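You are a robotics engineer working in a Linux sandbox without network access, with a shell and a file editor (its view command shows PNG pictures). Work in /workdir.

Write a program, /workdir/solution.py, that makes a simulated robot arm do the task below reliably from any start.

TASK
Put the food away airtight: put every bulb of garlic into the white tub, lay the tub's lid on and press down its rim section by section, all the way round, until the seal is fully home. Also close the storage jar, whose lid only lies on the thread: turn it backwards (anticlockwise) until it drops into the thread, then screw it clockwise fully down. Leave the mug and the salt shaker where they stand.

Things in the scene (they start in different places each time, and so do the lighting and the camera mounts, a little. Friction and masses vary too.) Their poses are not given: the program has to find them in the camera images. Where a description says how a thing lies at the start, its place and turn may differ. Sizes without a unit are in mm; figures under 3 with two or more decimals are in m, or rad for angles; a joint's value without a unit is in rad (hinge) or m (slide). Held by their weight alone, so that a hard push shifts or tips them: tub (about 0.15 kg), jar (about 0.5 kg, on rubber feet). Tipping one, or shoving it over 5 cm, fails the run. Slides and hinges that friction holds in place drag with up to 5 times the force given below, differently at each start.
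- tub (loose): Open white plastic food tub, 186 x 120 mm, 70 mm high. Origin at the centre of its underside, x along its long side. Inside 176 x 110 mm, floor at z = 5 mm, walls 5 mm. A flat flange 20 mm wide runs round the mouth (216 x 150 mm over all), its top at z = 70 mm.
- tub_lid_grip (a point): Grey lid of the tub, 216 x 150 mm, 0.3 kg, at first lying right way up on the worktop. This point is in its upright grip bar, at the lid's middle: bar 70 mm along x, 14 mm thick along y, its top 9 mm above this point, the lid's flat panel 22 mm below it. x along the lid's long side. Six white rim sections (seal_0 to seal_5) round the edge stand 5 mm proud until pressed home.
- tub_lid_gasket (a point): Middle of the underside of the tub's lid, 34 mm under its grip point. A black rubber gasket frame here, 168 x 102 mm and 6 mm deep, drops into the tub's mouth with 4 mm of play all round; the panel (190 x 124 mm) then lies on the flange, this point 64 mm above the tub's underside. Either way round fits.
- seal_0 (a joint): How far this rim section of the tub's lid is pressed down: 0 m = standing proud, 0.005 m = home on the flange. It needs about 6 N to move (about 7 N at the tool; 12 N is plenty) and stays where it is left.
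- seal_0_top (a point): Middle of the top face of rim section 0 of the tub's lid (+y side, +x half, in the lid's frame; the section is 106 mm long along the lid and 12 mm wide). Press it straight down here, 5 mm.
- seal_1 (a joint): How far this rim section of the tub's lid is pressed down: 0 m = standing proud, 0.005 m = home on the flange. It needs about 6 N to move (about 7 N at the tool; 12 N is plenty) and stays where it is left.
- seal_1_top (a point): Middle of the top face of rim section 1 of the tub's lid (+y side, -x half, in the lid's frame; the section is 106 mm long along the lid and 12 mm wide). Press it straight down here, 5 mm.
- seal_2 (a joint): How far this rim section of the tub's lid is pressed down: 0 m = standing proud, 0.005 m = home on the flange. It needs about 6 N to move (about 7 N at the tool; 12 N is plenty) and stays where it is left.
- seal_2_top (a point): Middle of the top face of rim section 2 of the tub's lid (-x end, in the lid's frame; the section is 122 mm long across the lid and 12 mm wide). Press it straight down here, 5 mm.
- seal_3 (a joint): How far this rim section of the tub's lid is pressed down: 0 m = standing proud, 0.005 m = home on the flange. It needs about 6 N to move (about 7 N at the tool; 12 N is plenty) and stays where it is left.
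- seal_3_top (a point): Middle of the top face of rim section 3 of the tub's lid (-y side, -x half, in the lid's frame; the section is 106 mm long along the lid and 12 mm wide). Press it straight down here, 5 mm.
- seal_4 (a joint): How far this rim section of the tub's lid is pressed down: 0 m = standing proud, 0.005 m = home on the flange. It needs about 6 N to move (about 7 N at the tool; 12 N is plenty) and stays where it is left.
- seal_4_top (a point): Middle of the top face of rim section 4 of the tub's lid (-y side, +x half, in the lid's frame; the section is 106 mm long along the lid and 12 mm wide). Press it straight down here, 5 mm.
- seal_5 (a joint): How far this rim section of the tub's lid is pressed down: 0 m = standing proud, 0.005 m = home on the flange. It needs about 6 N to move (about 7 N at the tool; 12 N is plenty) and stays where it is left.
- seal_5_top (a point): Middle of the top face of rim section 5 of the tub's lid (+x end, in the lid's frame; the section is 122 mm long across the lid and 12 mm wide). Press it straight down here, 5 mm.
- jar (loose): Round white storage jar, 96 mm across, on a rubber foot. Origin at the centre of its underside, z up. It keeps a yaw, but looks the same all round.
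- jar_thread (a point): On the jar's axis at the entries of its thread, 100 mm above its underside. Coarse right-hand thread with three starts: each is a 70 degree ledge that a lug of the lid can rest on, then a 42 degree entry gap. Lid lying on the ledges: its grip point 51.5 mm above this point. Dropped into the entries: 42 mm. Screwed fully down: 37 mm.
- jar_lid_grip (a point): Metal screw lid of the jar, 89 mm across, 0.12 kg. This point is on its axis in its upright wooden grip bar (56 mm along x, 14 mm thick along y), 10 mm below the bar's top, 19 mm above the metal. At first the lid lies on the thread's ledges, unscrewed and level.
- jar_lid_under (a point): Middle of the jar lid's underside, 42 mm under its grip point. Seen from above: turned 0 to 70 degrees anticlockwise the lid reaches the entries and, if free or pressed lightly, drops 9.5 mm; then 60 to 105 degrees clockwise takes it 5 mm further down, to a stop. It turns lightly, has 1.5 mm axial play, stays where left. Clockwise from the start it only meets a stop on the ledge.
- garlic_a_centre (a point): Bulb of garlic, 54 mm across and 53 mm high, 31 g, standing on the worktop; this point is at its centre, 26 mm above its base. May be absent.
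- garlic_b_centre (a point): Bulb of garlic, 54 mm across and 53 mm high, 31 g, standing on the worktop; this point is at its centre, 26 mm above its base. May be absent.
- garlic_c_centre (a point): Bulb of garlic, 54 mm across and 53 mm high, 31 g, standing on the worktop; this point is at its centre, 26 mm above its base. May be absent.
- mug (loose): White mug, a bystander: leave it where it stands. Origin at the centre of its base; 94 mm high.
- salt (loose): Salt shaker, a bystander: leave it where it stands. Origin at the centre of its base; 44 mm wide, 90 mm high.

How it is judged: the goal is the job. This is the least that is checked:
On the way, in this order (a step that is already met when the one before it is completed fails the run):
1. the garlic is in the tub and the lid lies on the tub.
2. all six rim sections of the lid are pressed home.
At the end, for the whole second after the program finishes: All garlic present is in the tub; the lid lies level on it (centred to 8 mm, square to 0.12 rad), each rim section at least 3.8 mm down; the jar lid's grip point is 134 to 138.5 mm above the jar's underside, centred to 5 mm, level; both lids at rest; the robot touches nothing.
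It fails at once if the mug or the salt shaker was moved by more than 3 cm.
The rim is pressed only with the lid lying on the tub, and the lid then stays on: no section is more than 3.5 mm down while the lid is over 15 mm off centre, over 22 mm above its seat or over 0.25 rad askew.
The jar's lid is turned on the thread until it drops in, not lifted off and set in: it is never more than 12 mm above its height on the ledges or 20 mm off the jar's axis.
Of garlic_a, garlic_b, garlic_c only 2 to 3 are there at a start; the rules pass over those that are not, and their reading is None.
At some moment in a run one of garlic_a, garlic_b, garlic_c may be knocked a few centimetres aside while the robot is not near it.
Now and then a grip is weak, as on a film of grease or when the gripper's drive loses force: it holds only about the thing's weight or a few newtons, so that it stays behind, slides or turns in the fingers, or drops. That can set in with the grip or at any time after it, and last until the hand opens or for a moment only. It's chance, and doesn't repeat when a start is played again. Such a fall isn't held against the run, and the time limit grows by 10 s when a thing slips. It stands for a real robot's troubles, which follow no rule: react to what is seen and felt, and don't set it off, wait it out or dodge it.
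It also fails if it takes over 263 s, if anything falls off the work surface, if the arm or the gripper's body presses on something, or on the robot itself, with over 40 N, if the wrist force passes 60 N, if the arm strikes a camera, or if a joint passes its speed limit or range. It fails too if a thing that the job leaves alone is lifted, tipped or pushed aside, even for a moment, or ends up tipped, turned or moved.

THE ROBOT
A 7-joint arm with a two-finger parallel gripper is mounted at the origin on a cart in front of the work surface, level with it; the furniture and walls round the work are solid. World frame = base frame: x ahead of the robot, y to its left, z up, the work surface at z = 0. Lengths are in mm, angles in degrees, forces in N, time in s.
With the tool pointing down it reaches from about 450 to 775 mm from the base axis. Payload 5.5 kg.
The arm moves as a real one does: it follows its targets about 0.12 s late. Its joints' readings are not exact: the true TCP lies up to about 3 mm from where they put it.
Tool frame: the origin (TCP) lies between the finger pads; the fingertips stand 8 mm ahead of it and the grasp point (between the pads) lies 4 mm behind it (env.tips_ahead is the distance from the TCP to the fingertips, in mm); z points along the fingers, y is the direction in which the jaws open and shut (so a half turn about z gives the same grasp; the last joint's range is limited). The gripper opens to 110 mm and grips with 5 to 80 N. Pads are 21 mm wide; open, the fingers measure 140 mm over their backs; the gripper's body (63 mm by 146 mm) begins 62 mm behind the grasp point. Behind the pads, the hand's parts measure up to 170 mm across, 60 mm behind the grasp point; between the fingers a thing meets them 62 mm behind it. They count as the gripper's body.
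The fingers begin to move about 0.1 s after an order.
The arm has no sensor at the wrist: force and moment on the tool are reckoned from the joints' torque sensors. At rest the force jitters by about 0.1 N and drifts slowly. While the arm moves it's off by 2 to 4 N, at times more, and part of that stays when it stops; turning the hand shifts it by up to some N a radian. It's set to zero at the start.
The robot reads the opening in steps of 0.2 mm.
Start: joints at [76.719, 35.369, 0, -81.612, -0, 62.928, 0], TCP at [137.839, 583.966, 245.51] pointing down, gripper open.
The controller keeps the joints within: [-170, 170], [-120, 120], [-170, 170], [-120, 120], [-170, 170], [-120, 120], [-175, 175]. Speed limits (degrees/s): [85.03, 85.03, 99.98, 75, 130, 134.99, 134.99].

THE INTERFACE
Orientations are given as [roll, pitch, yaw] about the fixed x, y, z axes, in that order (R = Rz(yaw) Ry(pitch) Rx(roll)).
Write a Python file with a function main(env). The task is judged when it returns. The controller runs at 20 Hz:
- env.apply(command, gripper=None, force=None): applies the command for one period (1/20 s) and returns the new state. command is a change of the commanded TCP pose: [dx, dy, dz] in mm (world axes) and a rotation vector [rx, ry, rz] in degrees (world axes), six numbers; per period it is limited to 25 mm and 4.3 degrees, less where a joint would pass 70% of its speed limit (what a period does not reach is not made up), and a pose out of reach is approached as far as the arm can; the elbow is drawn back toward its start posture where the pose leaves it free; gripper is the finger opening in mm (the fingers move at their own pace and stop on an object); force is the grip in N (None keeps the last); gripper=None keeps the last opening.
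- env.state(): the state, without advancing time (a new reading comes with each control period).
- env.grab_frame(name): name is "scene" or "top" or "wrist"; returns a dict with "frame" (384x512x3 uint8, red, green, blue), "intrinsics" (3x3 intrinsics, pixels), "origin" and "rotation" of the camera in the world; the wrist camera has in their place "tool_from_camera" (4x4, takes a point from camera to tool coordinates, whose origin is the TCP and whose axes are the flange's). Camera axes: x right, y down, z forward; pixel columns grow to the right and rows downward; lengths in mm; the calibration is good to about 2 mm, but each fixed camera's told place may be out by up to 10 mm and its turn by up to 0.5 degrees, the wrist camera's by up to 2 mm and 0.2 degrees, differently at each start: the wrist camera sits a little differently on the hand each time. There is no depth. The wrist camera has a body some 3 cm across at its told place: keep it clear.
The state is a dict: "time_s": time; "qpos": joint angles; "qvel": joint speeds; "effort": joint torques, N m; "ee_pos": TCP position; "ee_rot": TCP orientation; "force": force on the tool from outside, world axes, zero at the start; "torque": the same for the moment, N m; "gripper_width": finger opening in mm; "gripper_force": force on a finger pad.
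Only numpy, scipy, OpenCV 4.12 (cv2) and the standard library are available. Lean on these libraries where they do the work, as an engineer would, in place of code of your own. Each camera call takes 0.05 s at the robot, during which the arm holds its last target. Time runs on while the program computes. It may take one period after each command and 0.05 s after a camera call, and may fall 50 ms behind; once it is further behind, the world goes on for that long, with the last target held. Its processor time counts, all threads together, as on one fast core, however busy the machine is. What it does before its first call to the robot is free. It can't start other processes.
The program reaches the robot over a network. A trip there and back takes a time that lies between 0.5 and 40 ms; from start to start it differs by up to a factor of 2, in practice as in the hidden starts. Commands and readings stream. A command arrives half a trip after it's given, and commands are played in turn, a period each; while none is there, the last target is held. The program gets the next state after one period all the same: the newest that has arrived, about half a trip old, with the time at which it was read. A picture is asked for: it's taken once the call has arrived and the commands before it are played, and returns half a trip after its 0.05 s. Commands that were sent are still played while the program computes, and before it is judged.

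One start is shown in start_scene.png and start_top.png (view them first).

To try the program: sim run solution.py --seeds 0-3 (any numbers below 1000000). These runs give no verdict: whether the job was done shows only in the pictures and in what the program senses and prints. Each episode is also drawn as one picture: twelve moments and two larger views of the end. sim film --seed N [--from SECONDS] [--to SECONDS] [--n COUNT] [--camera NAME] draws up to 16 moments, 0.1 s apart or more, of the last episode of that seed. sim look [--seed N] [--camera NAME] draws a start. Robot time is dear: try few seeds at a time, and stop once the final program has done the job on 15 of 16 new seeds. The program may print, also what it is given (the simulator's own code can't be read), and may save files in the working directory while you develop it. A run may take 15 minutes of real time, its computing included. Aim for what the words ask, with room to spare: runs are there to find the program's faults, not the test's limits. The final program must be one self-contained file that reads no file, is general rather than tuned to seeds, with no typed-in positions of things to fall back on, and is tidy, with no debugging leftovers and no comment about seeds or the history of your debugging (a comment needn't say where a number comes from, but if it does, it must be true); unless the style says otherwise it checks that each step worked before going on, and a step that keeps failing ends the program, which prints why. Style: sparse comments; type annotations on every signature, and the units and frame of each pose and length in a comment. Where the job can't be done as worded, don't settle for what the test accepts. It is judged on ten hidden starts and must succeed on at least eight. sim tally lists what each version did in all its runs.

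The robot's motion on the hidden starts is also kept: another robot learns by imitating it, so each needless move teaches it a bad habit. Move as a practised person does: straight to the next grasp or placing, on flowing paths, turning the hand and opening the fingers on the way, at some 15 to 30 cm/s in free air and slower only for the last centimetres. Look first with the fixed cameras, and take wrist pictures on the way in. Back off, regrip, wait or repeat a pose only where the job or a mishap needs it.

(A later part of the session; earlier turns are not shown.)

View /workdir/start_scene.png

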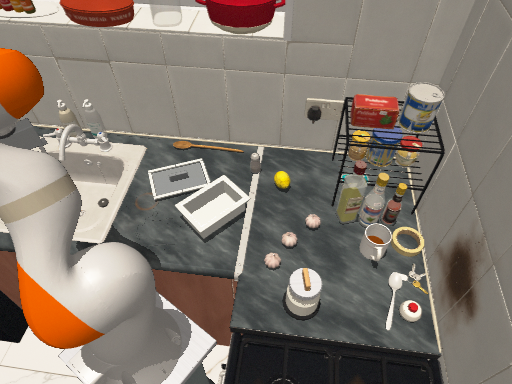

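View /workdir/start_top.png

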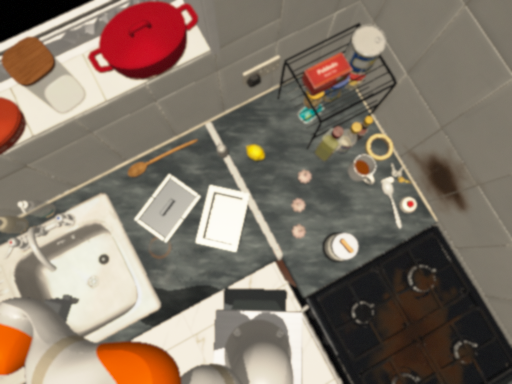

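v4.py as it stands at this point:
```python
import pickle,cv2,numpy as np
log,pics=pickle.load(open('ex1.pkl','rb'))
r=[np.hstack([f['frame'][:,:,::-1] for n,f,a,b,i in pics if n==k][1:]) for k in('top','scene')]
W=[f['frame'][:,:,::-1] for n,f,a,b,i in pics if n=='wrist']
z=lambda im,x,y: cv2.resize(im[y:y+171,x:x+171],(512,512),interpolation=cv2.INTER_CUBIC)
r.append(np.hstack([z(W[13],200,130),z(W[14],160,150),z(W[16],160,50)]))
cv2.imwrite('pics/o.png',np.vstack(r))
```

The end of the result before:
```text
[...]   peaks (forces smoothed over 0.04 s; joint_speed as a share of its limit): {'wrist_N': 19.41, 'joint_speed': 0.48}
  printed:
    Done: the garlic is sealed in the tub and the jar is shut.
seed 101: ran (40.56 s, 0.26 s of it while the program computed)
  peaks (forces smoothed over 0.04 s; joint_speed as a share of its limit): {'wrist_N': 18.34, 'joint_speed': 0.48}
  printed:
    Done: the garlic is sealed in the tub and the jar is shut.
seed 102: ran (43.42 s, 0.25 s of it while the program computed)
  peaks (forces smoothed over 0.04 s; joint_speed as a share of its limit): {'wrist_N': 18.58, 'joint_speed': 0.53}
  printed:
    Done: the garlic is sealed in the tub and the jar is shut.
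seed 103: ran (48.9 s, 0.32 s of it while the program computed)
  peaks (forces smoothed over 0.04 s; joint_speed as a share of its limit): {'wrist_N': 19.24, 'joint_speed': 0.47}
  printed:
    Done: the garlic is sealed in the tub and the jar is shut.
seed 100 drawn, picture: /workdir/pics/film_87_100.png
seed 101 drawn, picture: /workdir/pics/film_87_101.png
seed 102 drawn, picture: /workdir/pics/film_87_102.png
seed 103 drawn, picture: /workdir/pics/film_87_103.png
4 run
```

```bash
cd /workdir; sim run solution.py --seeds 104-107; cat > ends.py <<'E'
import cv2,sys,glob,os,numpy as np
rows=[]
for s in sys.argv[1:]:
    f=max(glob.glob(f'pics/film_*_{s}.png'),key=os.path.getmtime); im=cv2.imread(f)
    a=cv2.resize(im[0:225,0:300],(400,300)); b=cv2.resize(im[450:675,900:1200],(400,300)); c=cv2.resize(im[675:],(800,300))
    r=np.hstack([a,b,c]); cv2.putText(r,s,(5,290),0,1,(0,255,255),2); rows.append(r)
cv2.imwrite('pics/o.png',np.vstack(rows))
E
python3 ends.py 100 101 102 103
```

View /workdir/pics/o.png

```text
seed 104: ran (41.38 s, 0.26 s of it while the program computed)
  peaks (forces smoothed over 0.04 s; joint_speed as a share of its limit): {'wrist_N': 18.96, 'joint_speed': 0.67}
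  printed:
    Done: the garlic is sealed in the tub and the jar is shut.
seed 105: ran (40.98 s, 0.24 s of it while the program computed)
  peaks (forces smoothed over 0.04 s; joint_speed as a share of its limit): {'wrist_N': 19.41, 'joint_speed': 0.47}
  printed:
    Done: the garlic is sealed in the tub and the jar is shut.
seed 106: ran (49.13 s, 0.31 s of it while the program computed)
  peaks (forces smoothed over 0.04 s; joint_speed as a share of its limit): {'wrist_N': 19.97, 'joint_speed': 0.47}
  printed:
    Done: the garlic is sealed in the tub and the jar is shut.
seed 107: ran (51.72 s, 0.28 s of it while the program computed)
  peaks (forces smoothed over 0.04 s; joint_speed as a share of its limit): {'wrist_N': 18.28, 'joint_speed': 0.57}
  printed:
    The jar's lid is not down yet; taking it again.
    Done: the garlic is sealed in the tub and the jar is shut.
seed 104 drawn, picture: /workdir/pics/film_91_104.png
seed 105 drawn, picture: /workdir/pics/film_91_105.png
seed 106 drawn, picture: /workdir/pics/film_91_106.png
seed 107 drawn, picture: /workdir/pics/film_91_107.png
4 run
```

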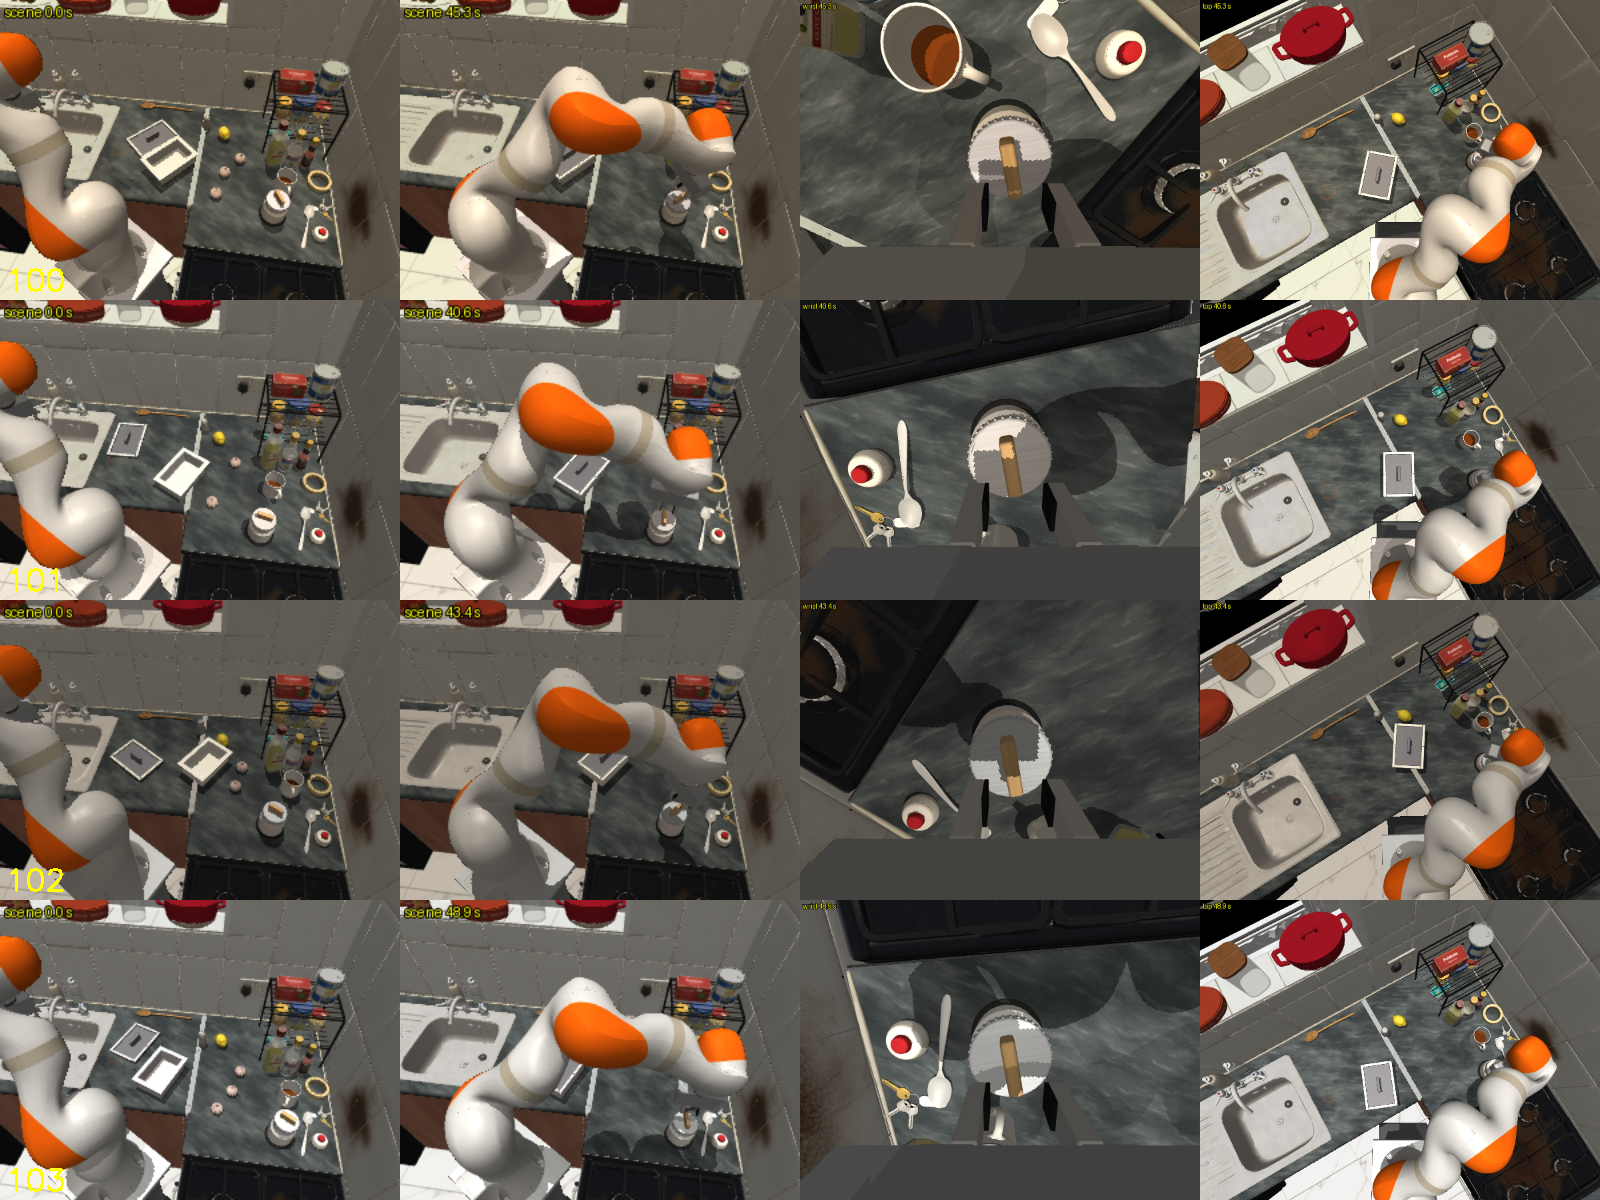

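```bash
cd /workdir; sim film --seed 107 --from 39 --to 51.7 --n 16 --camera wrist; python3 ends.py 104 105 106 107
```

View /workdir/pics/o.png

```text
picture: /workdir/pics/part_6_107.png
```

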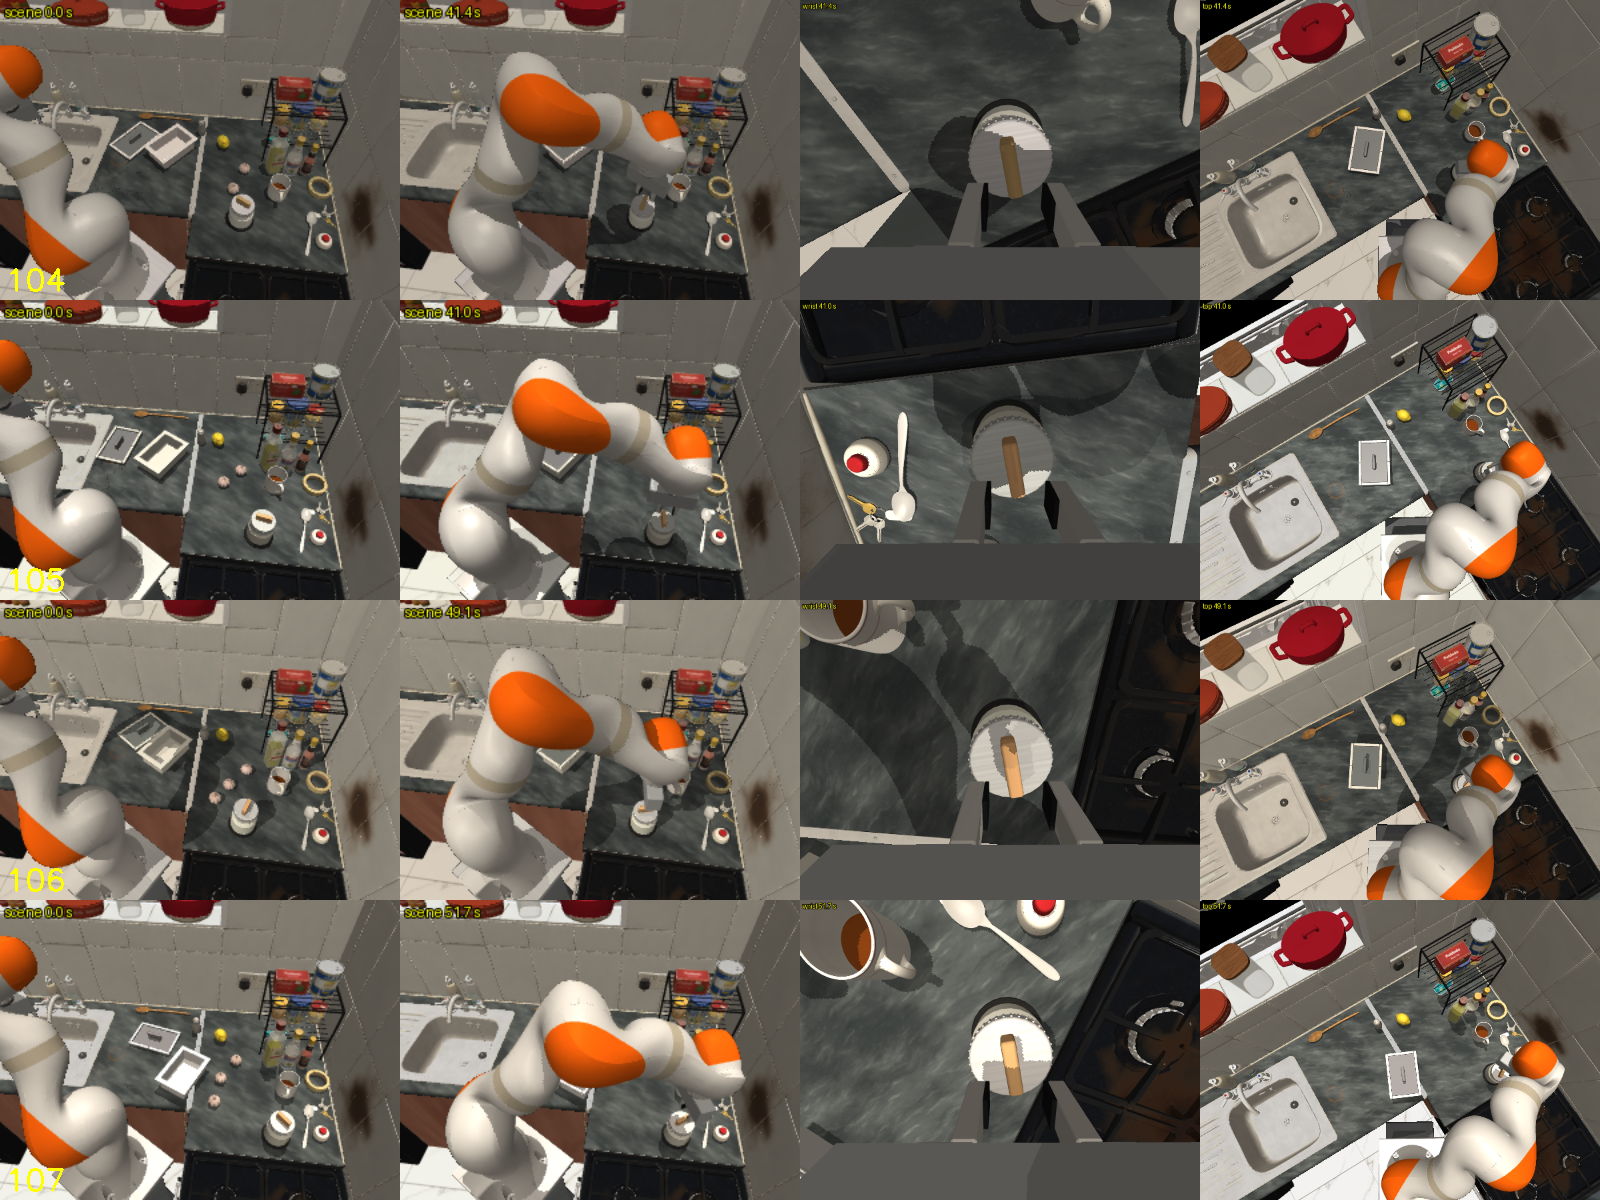

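View /workdir/pics/part_6_107.png

```bash
cd /workdir; sim run dev.py --seeds 107 | grep "jar\|straddle\|screw\|back\|log\|seed"
```

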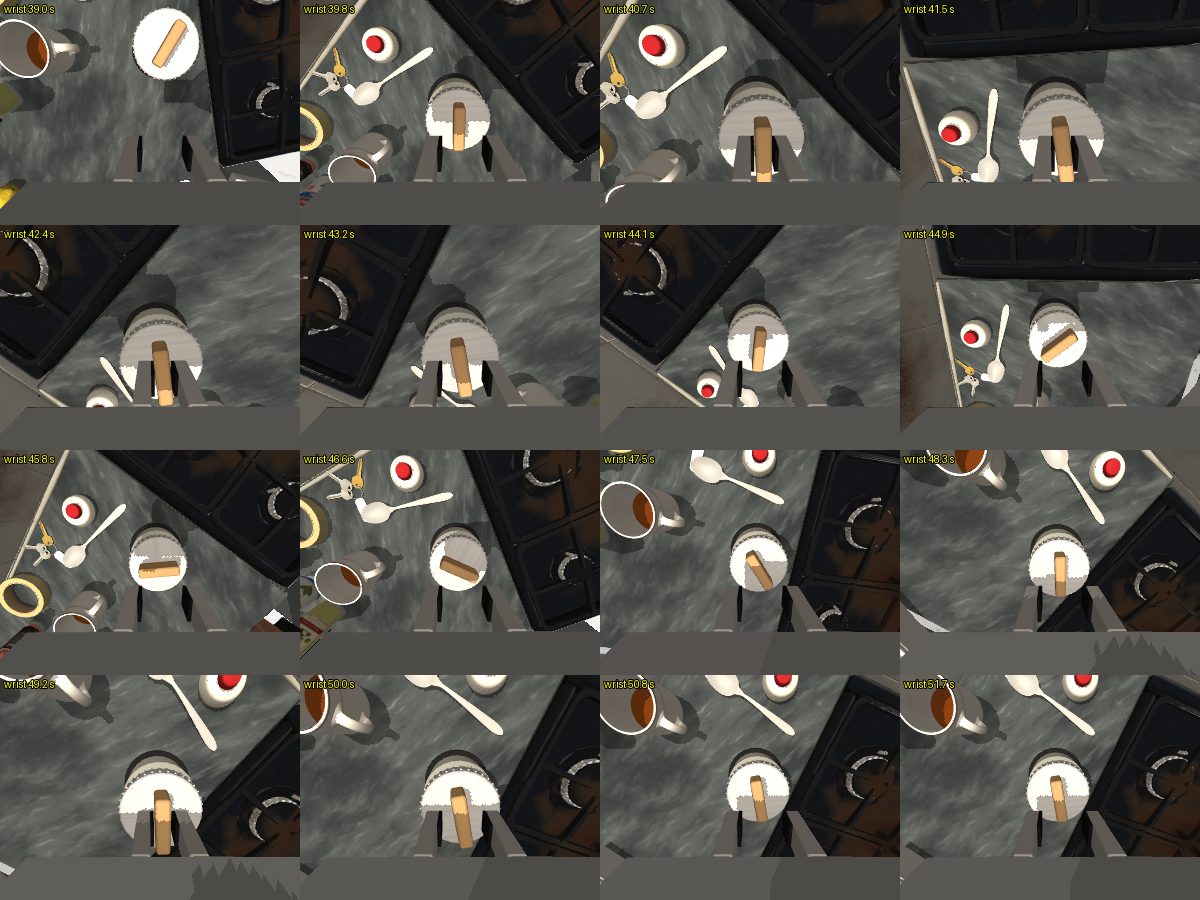

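```text
seed 107: ran (52.24 s, 0.37 s of it while the program computed)
    39.48 jar [ 454.94 -419.15  140.2 ] 74.58 1.0
    40.04 jar [ 455.39 -419.07  141.84] 74.54 1.0
    40.81 straddle False 129.26
    43.01 screw 105.5 0 0.48 -168.34
    43.86 jar [ 456.63 -419.74  136.71] 159.29 1.0
    The jar's lid is not down yet; taking it again.
    45.02 jar [ 456.84 -418.11  134.39] 159.21 1.0
    48.68 jar [ 453.43 -419.09  136.56] 159.07 1.0
    49.34 straddle False 130.51
    49.84 screw 18.5 3 2.87 3.32
    50.69 jar [ 453.56 -419.31  136.31] -29.34 1.0
    Done: the garlic is sealed in the tub and the jar is shut.
    log 3318_220
seed 107 drawn, picture: /workdir/pics/film_92_107.png
```

```bash
cd /workdir; sim run solution.py --seeds 108-111; python3 ends.py 108 109 110 111
```

View /workdir/pics/o.png

```text
seed 108: ran (46.68 s, 0.2 s of it while the program computed)
  peaks (forces smoothed over 0.04 s; joint_speed as a share of its limit): {'wrist_N': 19.15, 'joint_speed': 0.61}
  printed:
    Done: the garlic is sealed in the tub and the jar is shut.
seed 109: ran (42.23 s, 0.23 s of it while the program computed)
  peaks (forces smoothed over 0.04 s; joint_speed as a share of its limit): {'wrist_N': 19.61, 'joint_speed': 0.53}
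  printed:
    Done: the garlic is sealed in the tub and the jar is shut.
seed 110: ran (45.67 s, 0.14 s of it while the program computed)
  peaks (forces smoothed over 0.04 s; joint_speed as a share of its limit): {'wrist_N': 18.05, 'joint_speed': 0.54}
  printed:
    Done: the garlic is sealed in the tub and the jar is shut.
seed 111: ran (47.98 s, 0.23 s of it while the program computed)
  peaks (forces smoothed over 0.04 s; joint_speed as a share of its limit): {'wrist_N': 20.65, 'joint_speed': 0.57}
  printed:
    The tub's lid is not where it should be; looking for it.
    Done: the garlic is sealed in the tub and the jar is shut.
seed 108 drawn, picture: /workdir/pics/film_96_108.png
seed 109 drawn, picture: /workdir/pics/film_96_109.png
seed 110 drawn, picture: /workdir/pics/film_96_110.png
seed 111 drawn, picture: /workdir/pics/film_96_111.png
4 run
```

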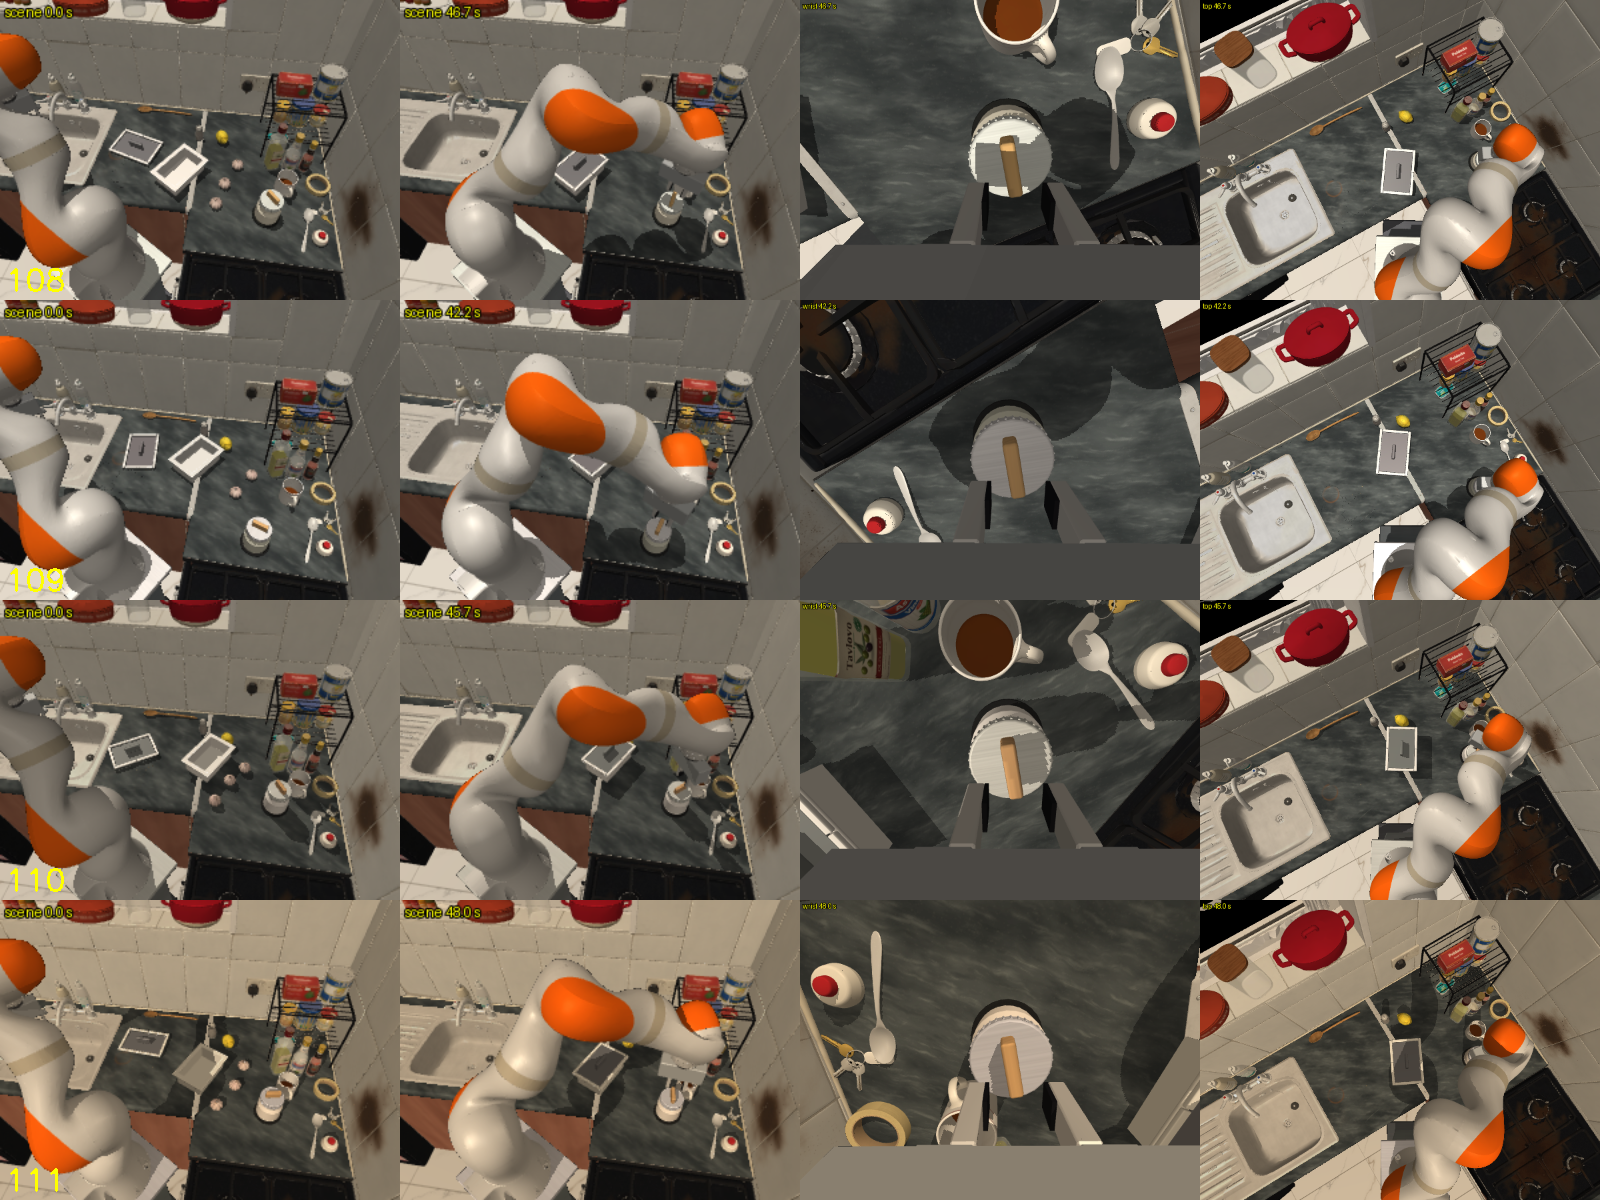

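```bash
cd /workdir; sim film --seed 111 --from 18.5 --to 26 --n 16 --camera wrist; sim run solution.py --seeds 112-115; python3 ends.py 112 113 114 115; ls -t pics/part_*111.png | head -1
```

View /workdir/pics/o.png

```text
picture: /workdir/pics/part_7_111.png
seed 112: ran (40.23 s, 0.26 s of it while the program computed)
  peaks (forces smoothed over 0.04 s; joint_speed as a share of its limit): {'wrist_N': 17.64, 'joint_speed': 0.45}
  printed:
    Done: the garlic is sealed in the tub and the jar is shut.
seed 113: ran (40.63 s, 0.17 s of it while the program computed)
  peaks (forces smoothed over 0.04 s; joint_speed as a share of its limit): {'wrist_N': 19.29, 'joint_speed': 0.58}
  printed:
    Done: the garlic is sealed in the tub and the jar is shut.
seed 114: ran (41.19 s, 0.18 s of it while the program computed)
  peaks (forces smoothed over 0.04 s; joint_speed as a share of its limit): {'wrist_N': 18.3, 'joint_speed': 0.47}
  printed:
    Done: the garlic is sealed in the tub and the jar is shut.
seed 115: ran (42.15 s, 0.19 s of it while the program computed)
  peaks (forces smoothed over 0.04 s; joint_speed as a share of its limit): {'wrist_N': 18.51, 'joint_speed': 0.58}
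  printed:
    Done: the garlic is sealed in the tub and the jar is shut.
seed 112 drawn, picture: /workdir/pics/film_100_112.png
seed 113 drawn, picture: /workdir/pics/film_100_113.png
seed 114 drawn, picture: /workdir/pics/film_100_114.png
seed 115 drawn, picture: /workdir/pics/film_100_115.png
4 run
pics/part_7_111.png
```

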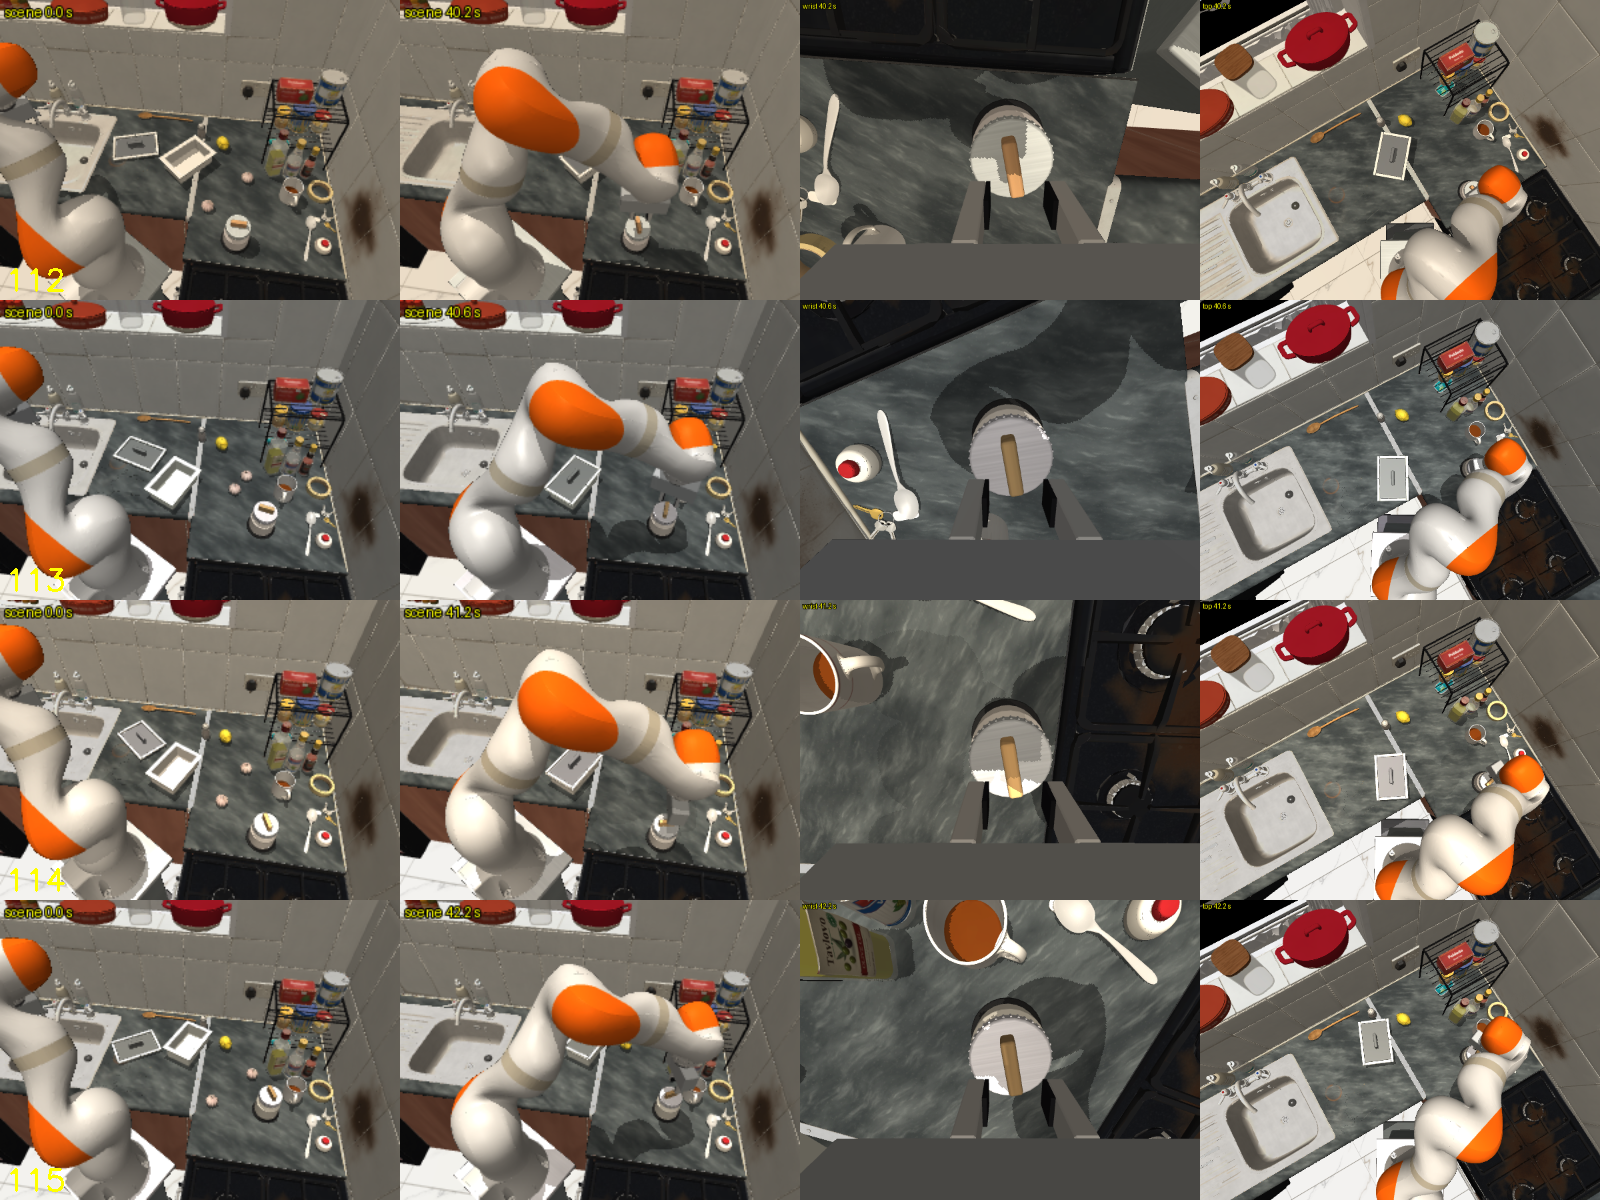

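View /workdir/pics/part_7_111.png

```bash
cd /workdir; md5sum solution.py; sim tally | tail -50; grep -n -i "DBG\|seed\|open(\|pickle" solution.py; grep -n "#" solution.py | sed -n 1,200p | cut -c1-150
```

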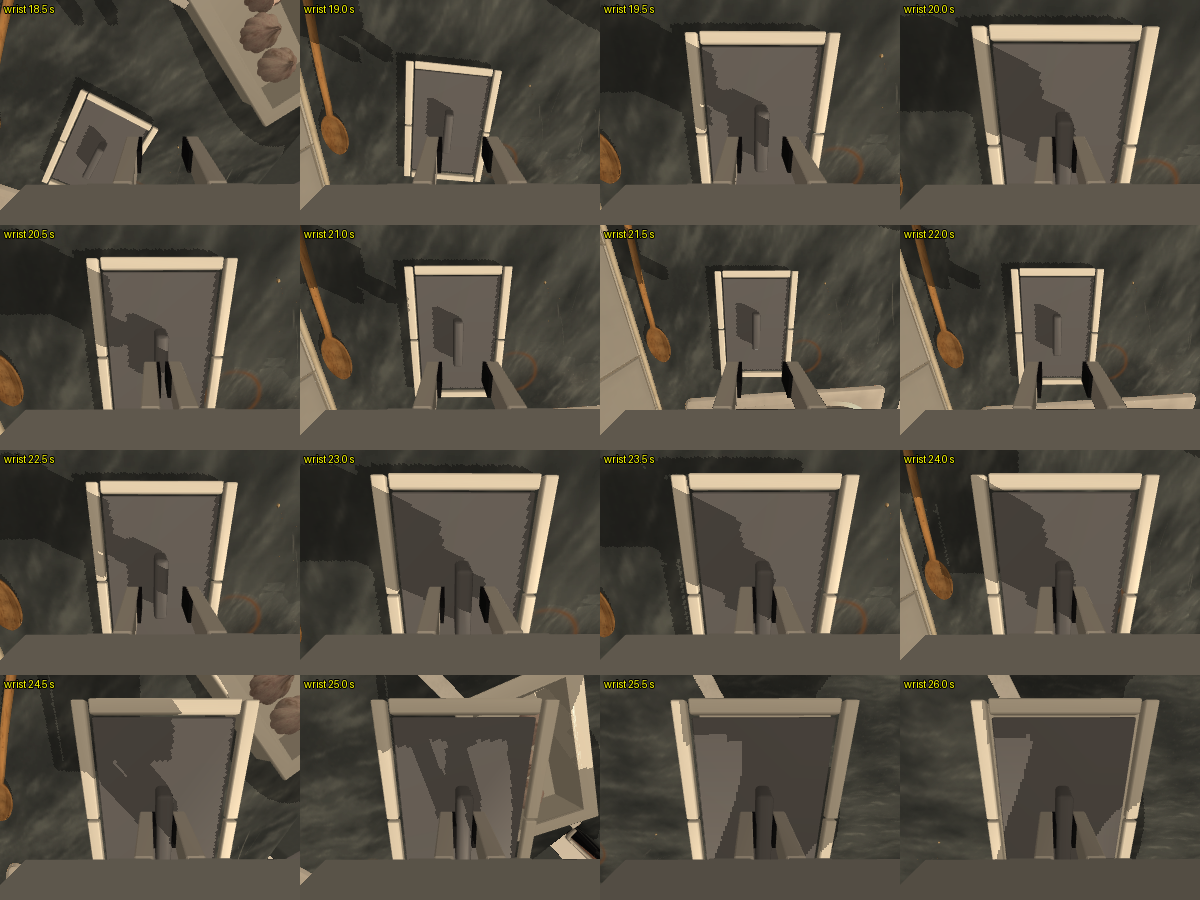

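```text
83bd5107139033792682ed0bef3cd1eb  solution.py
versions 1-15: 55 runs
version 16, dev.py: 1 runs, on seeds 14; peak wrist force 39 N, highest fall 90 mm, largest shift of a thing to be left alone 2 mm
version 17, dev.py: 1 runs, on seeds 14; peak wrist force 10 N, highest fall 80 mm, largest shift of a thing to be left alone 2 mm
version 18, dev.py: 4 runs, on seeds 15-18; peak wrist force 26 N, highest fall 49 mm, largest shift of a thing to be left alone 0 mm
version 19, solution.py: 4 runs, on seeds 19-22; peak wrist force 21 N, highest fall 1 mm, largest shift of a thing to be left alone 0 mm
version 20, dev.py: 1 runs, on seeds 20; peak wrist force 40 N, highest fall 5 mm, largest shift of a thing to be left alone 0 mm
version 21, dev.py: 4 runs, on seeds 19-20,23-24; peak wrist force 19 N, highest fall 3 mm, largest shift of a thing to be left alone 0 mm
version 22, dev.py: 4 runs, on seeds 25-28; peak wrist force 23 N, highest fall 55 mm, largest shift of a thing to be left alone 0 mm
version 23, dev.py: 4 runs, on seeds 13,17-18,26; peak wrist force 9 N, highest fall 3 mm, largest shift of a thing to be left alone 0 mm
version 24, dev.py: 2 runs, on seeds 8,26; peak wrist force 9 N, highest fall 2 mm, largest shift of a thing to be left alone 0 mm
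version 25, dev.py: 3 runs, on seeds 8,17,26; peak wrist force 13 N, highest fall 1 mm, largest shift of a thing to be left alone 0 mm
version 26, solution.py as it stands: 16 runs, on seeds 100-115; peak wrist force 21 N, highest fall 3 mm, largest shift of a thing to be left alone 0 mm
version 27, dev.py: 1 runs, on seeds 107; peak wrist force 19 N, highest fall 0 mm, largest shift of a thing to be left alone 0 mm
23:# Tub, mm in its own frame: origin at the centre of the flange's top, x along the long side.
25:TUB_FLOOR = 5.0  # above the worktop
29:# Tub lid, mm in its own frame: origin at the grip point, x along the bar.
30:LID_GRIP_HEIGHT = 34.0  # above the worktop when it lies there
31:LID_SEATED_HEIGHT = 98.0  # above the worktop when it lies on the tub
37:# Jar lid, mm in its own frame: origin at the grip point, x along the bar.
38:JAR_OPEN_HEIGHT = 151.5  # this and the next two are above the worktop
46:BULB_RADIUS = 27.0  # mm
47:BULB_HEIGHT = 26.0  # mm from its base to its centre
49:# Plan views are world-frame grids (mm) over the part of the worktop in front of the robot.
119:# ---------------------------------------------------------------- vision
129:    clear: Array  # 1 where the robot's hand does not hide the scene, else 0
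190:# Convex point sets, mm in each thing's own frame.
330:    glare = pale & (grey > 2.2 * np.percentile(grey[seen], 35))  # too bright to show its colour
335:    # Warm light tints white things too, so several bounds on pink are tried.
396:    # The rim's outer edge alone is the more exact, but it is lost where it lies over the white flange.
417:# ---------------------------------------------------------------- motion
419:PERIOD = 0.05  # s
420:FREE_SPEED = 260.0  # mm/s
421:STRETCH_SPEED = 165.0  # mm/s between shoulder and wrist; the elbow is the slow joint
422:TURN_SPEED = 65.0  # degrees/s
423:TILT_SPEED = 35.0  # degrees/s
424:ACCELERATION = 700.0  # mm/s^2
425:DOWN = Rotation.from_euler("y", 180, degrees=True)  # the tool's orientation at heading 0
426:SHOULDER = np.array([0.0, 0.0, 360.0])  # mm, world
427:MIN_STRETCH = 422.0  # mm from shoulder to wrist; any nearer and the elbow is close to its limit
429:# Hand, mm in the tool frame.
438:BODY_ROW = 308  # the hand's body fills the wrist picture below this pixel row
491:        self.speed = 0.0  # mm/s along the path last followed
551:        # Turns are measured from the radial heading, so no move passes through the wrist's limit.
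557:        # Bow the path outward where it would pass too near the base.
563:        # Each step costs the length (mm) that takes as long at full speed as its slowest part.
603:        if lead > 10:  # the controller may drop part of so long a step
617:            self.target = self.pose  # the controller dropped part of a move
649:# ---------------------------------------------------------------- the job
652:TRAVEL_HEIGHT = 140.0  # mm, TCP over the worktop
653:BULB_OPENING = 76.0  # mm
654:BAR_OPENING = 40.0  # mm
655:CAGE_OPENING = 17.0  # mm; 3 more than the jar's bar
656:MAX_TWIST = 167.0  # degrees
657:MAX_REACH = 785.0  # mm from the base axis
658:LEVEL = (0.05, 0.05)  # degrees of slack about x and y for a thing that stands level
693:        self.height_error = 0.0  # mm to add to heights seen by the wrist camera
697:        self.empty_places: list[Array] = []  # where a closer look found no bulb
714:    # ---- tub
755:    # ---- garlic
784:        # The height map errs on the high side, so a clash with a known thing weighs more.
829:        creep = (25, 90) if merit > -0.5 else (85, 20)  # feel the way in where the hand may not fit
847:        # Should the bulb fall, fingers that stay this far apart will not come down on top of it.
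915:    # ---- tub lid
959:        # A light grip lets the bar slide if the lid lands on the flange.
965:        in_hand = arm.target.inv() @ self.lid  # the lid's pose in the tool frame
989:        # The lid can only have slid down, so any rise is the camera's error.
1032:            # A lid that keeps missing the mouth and hides the tub is set aside for a clear look.
1072:                    # A leaning hand presses with the far edge of its fingertips.
1087:    # ---- jar
1103:        middle = azimuth(self.jar.pos) + 32  # leaves the wrist most room for the turns to come
1118:        floor = (JAR_OPEN_HEIGHT + JAR_ENTERED_HEIGHT) / 2 + JAR_METAL_TOP + 1  # between the metal's two heights
1136:            # The bar also presses on the pads from the side, but more lightly, and not once the hand eases back.
1158:        shut = None  # world height (mm) at which the camera should see the lid once it is down
1165:            lag = 8 if entered else -8  # the bar trails the loose fingers
```

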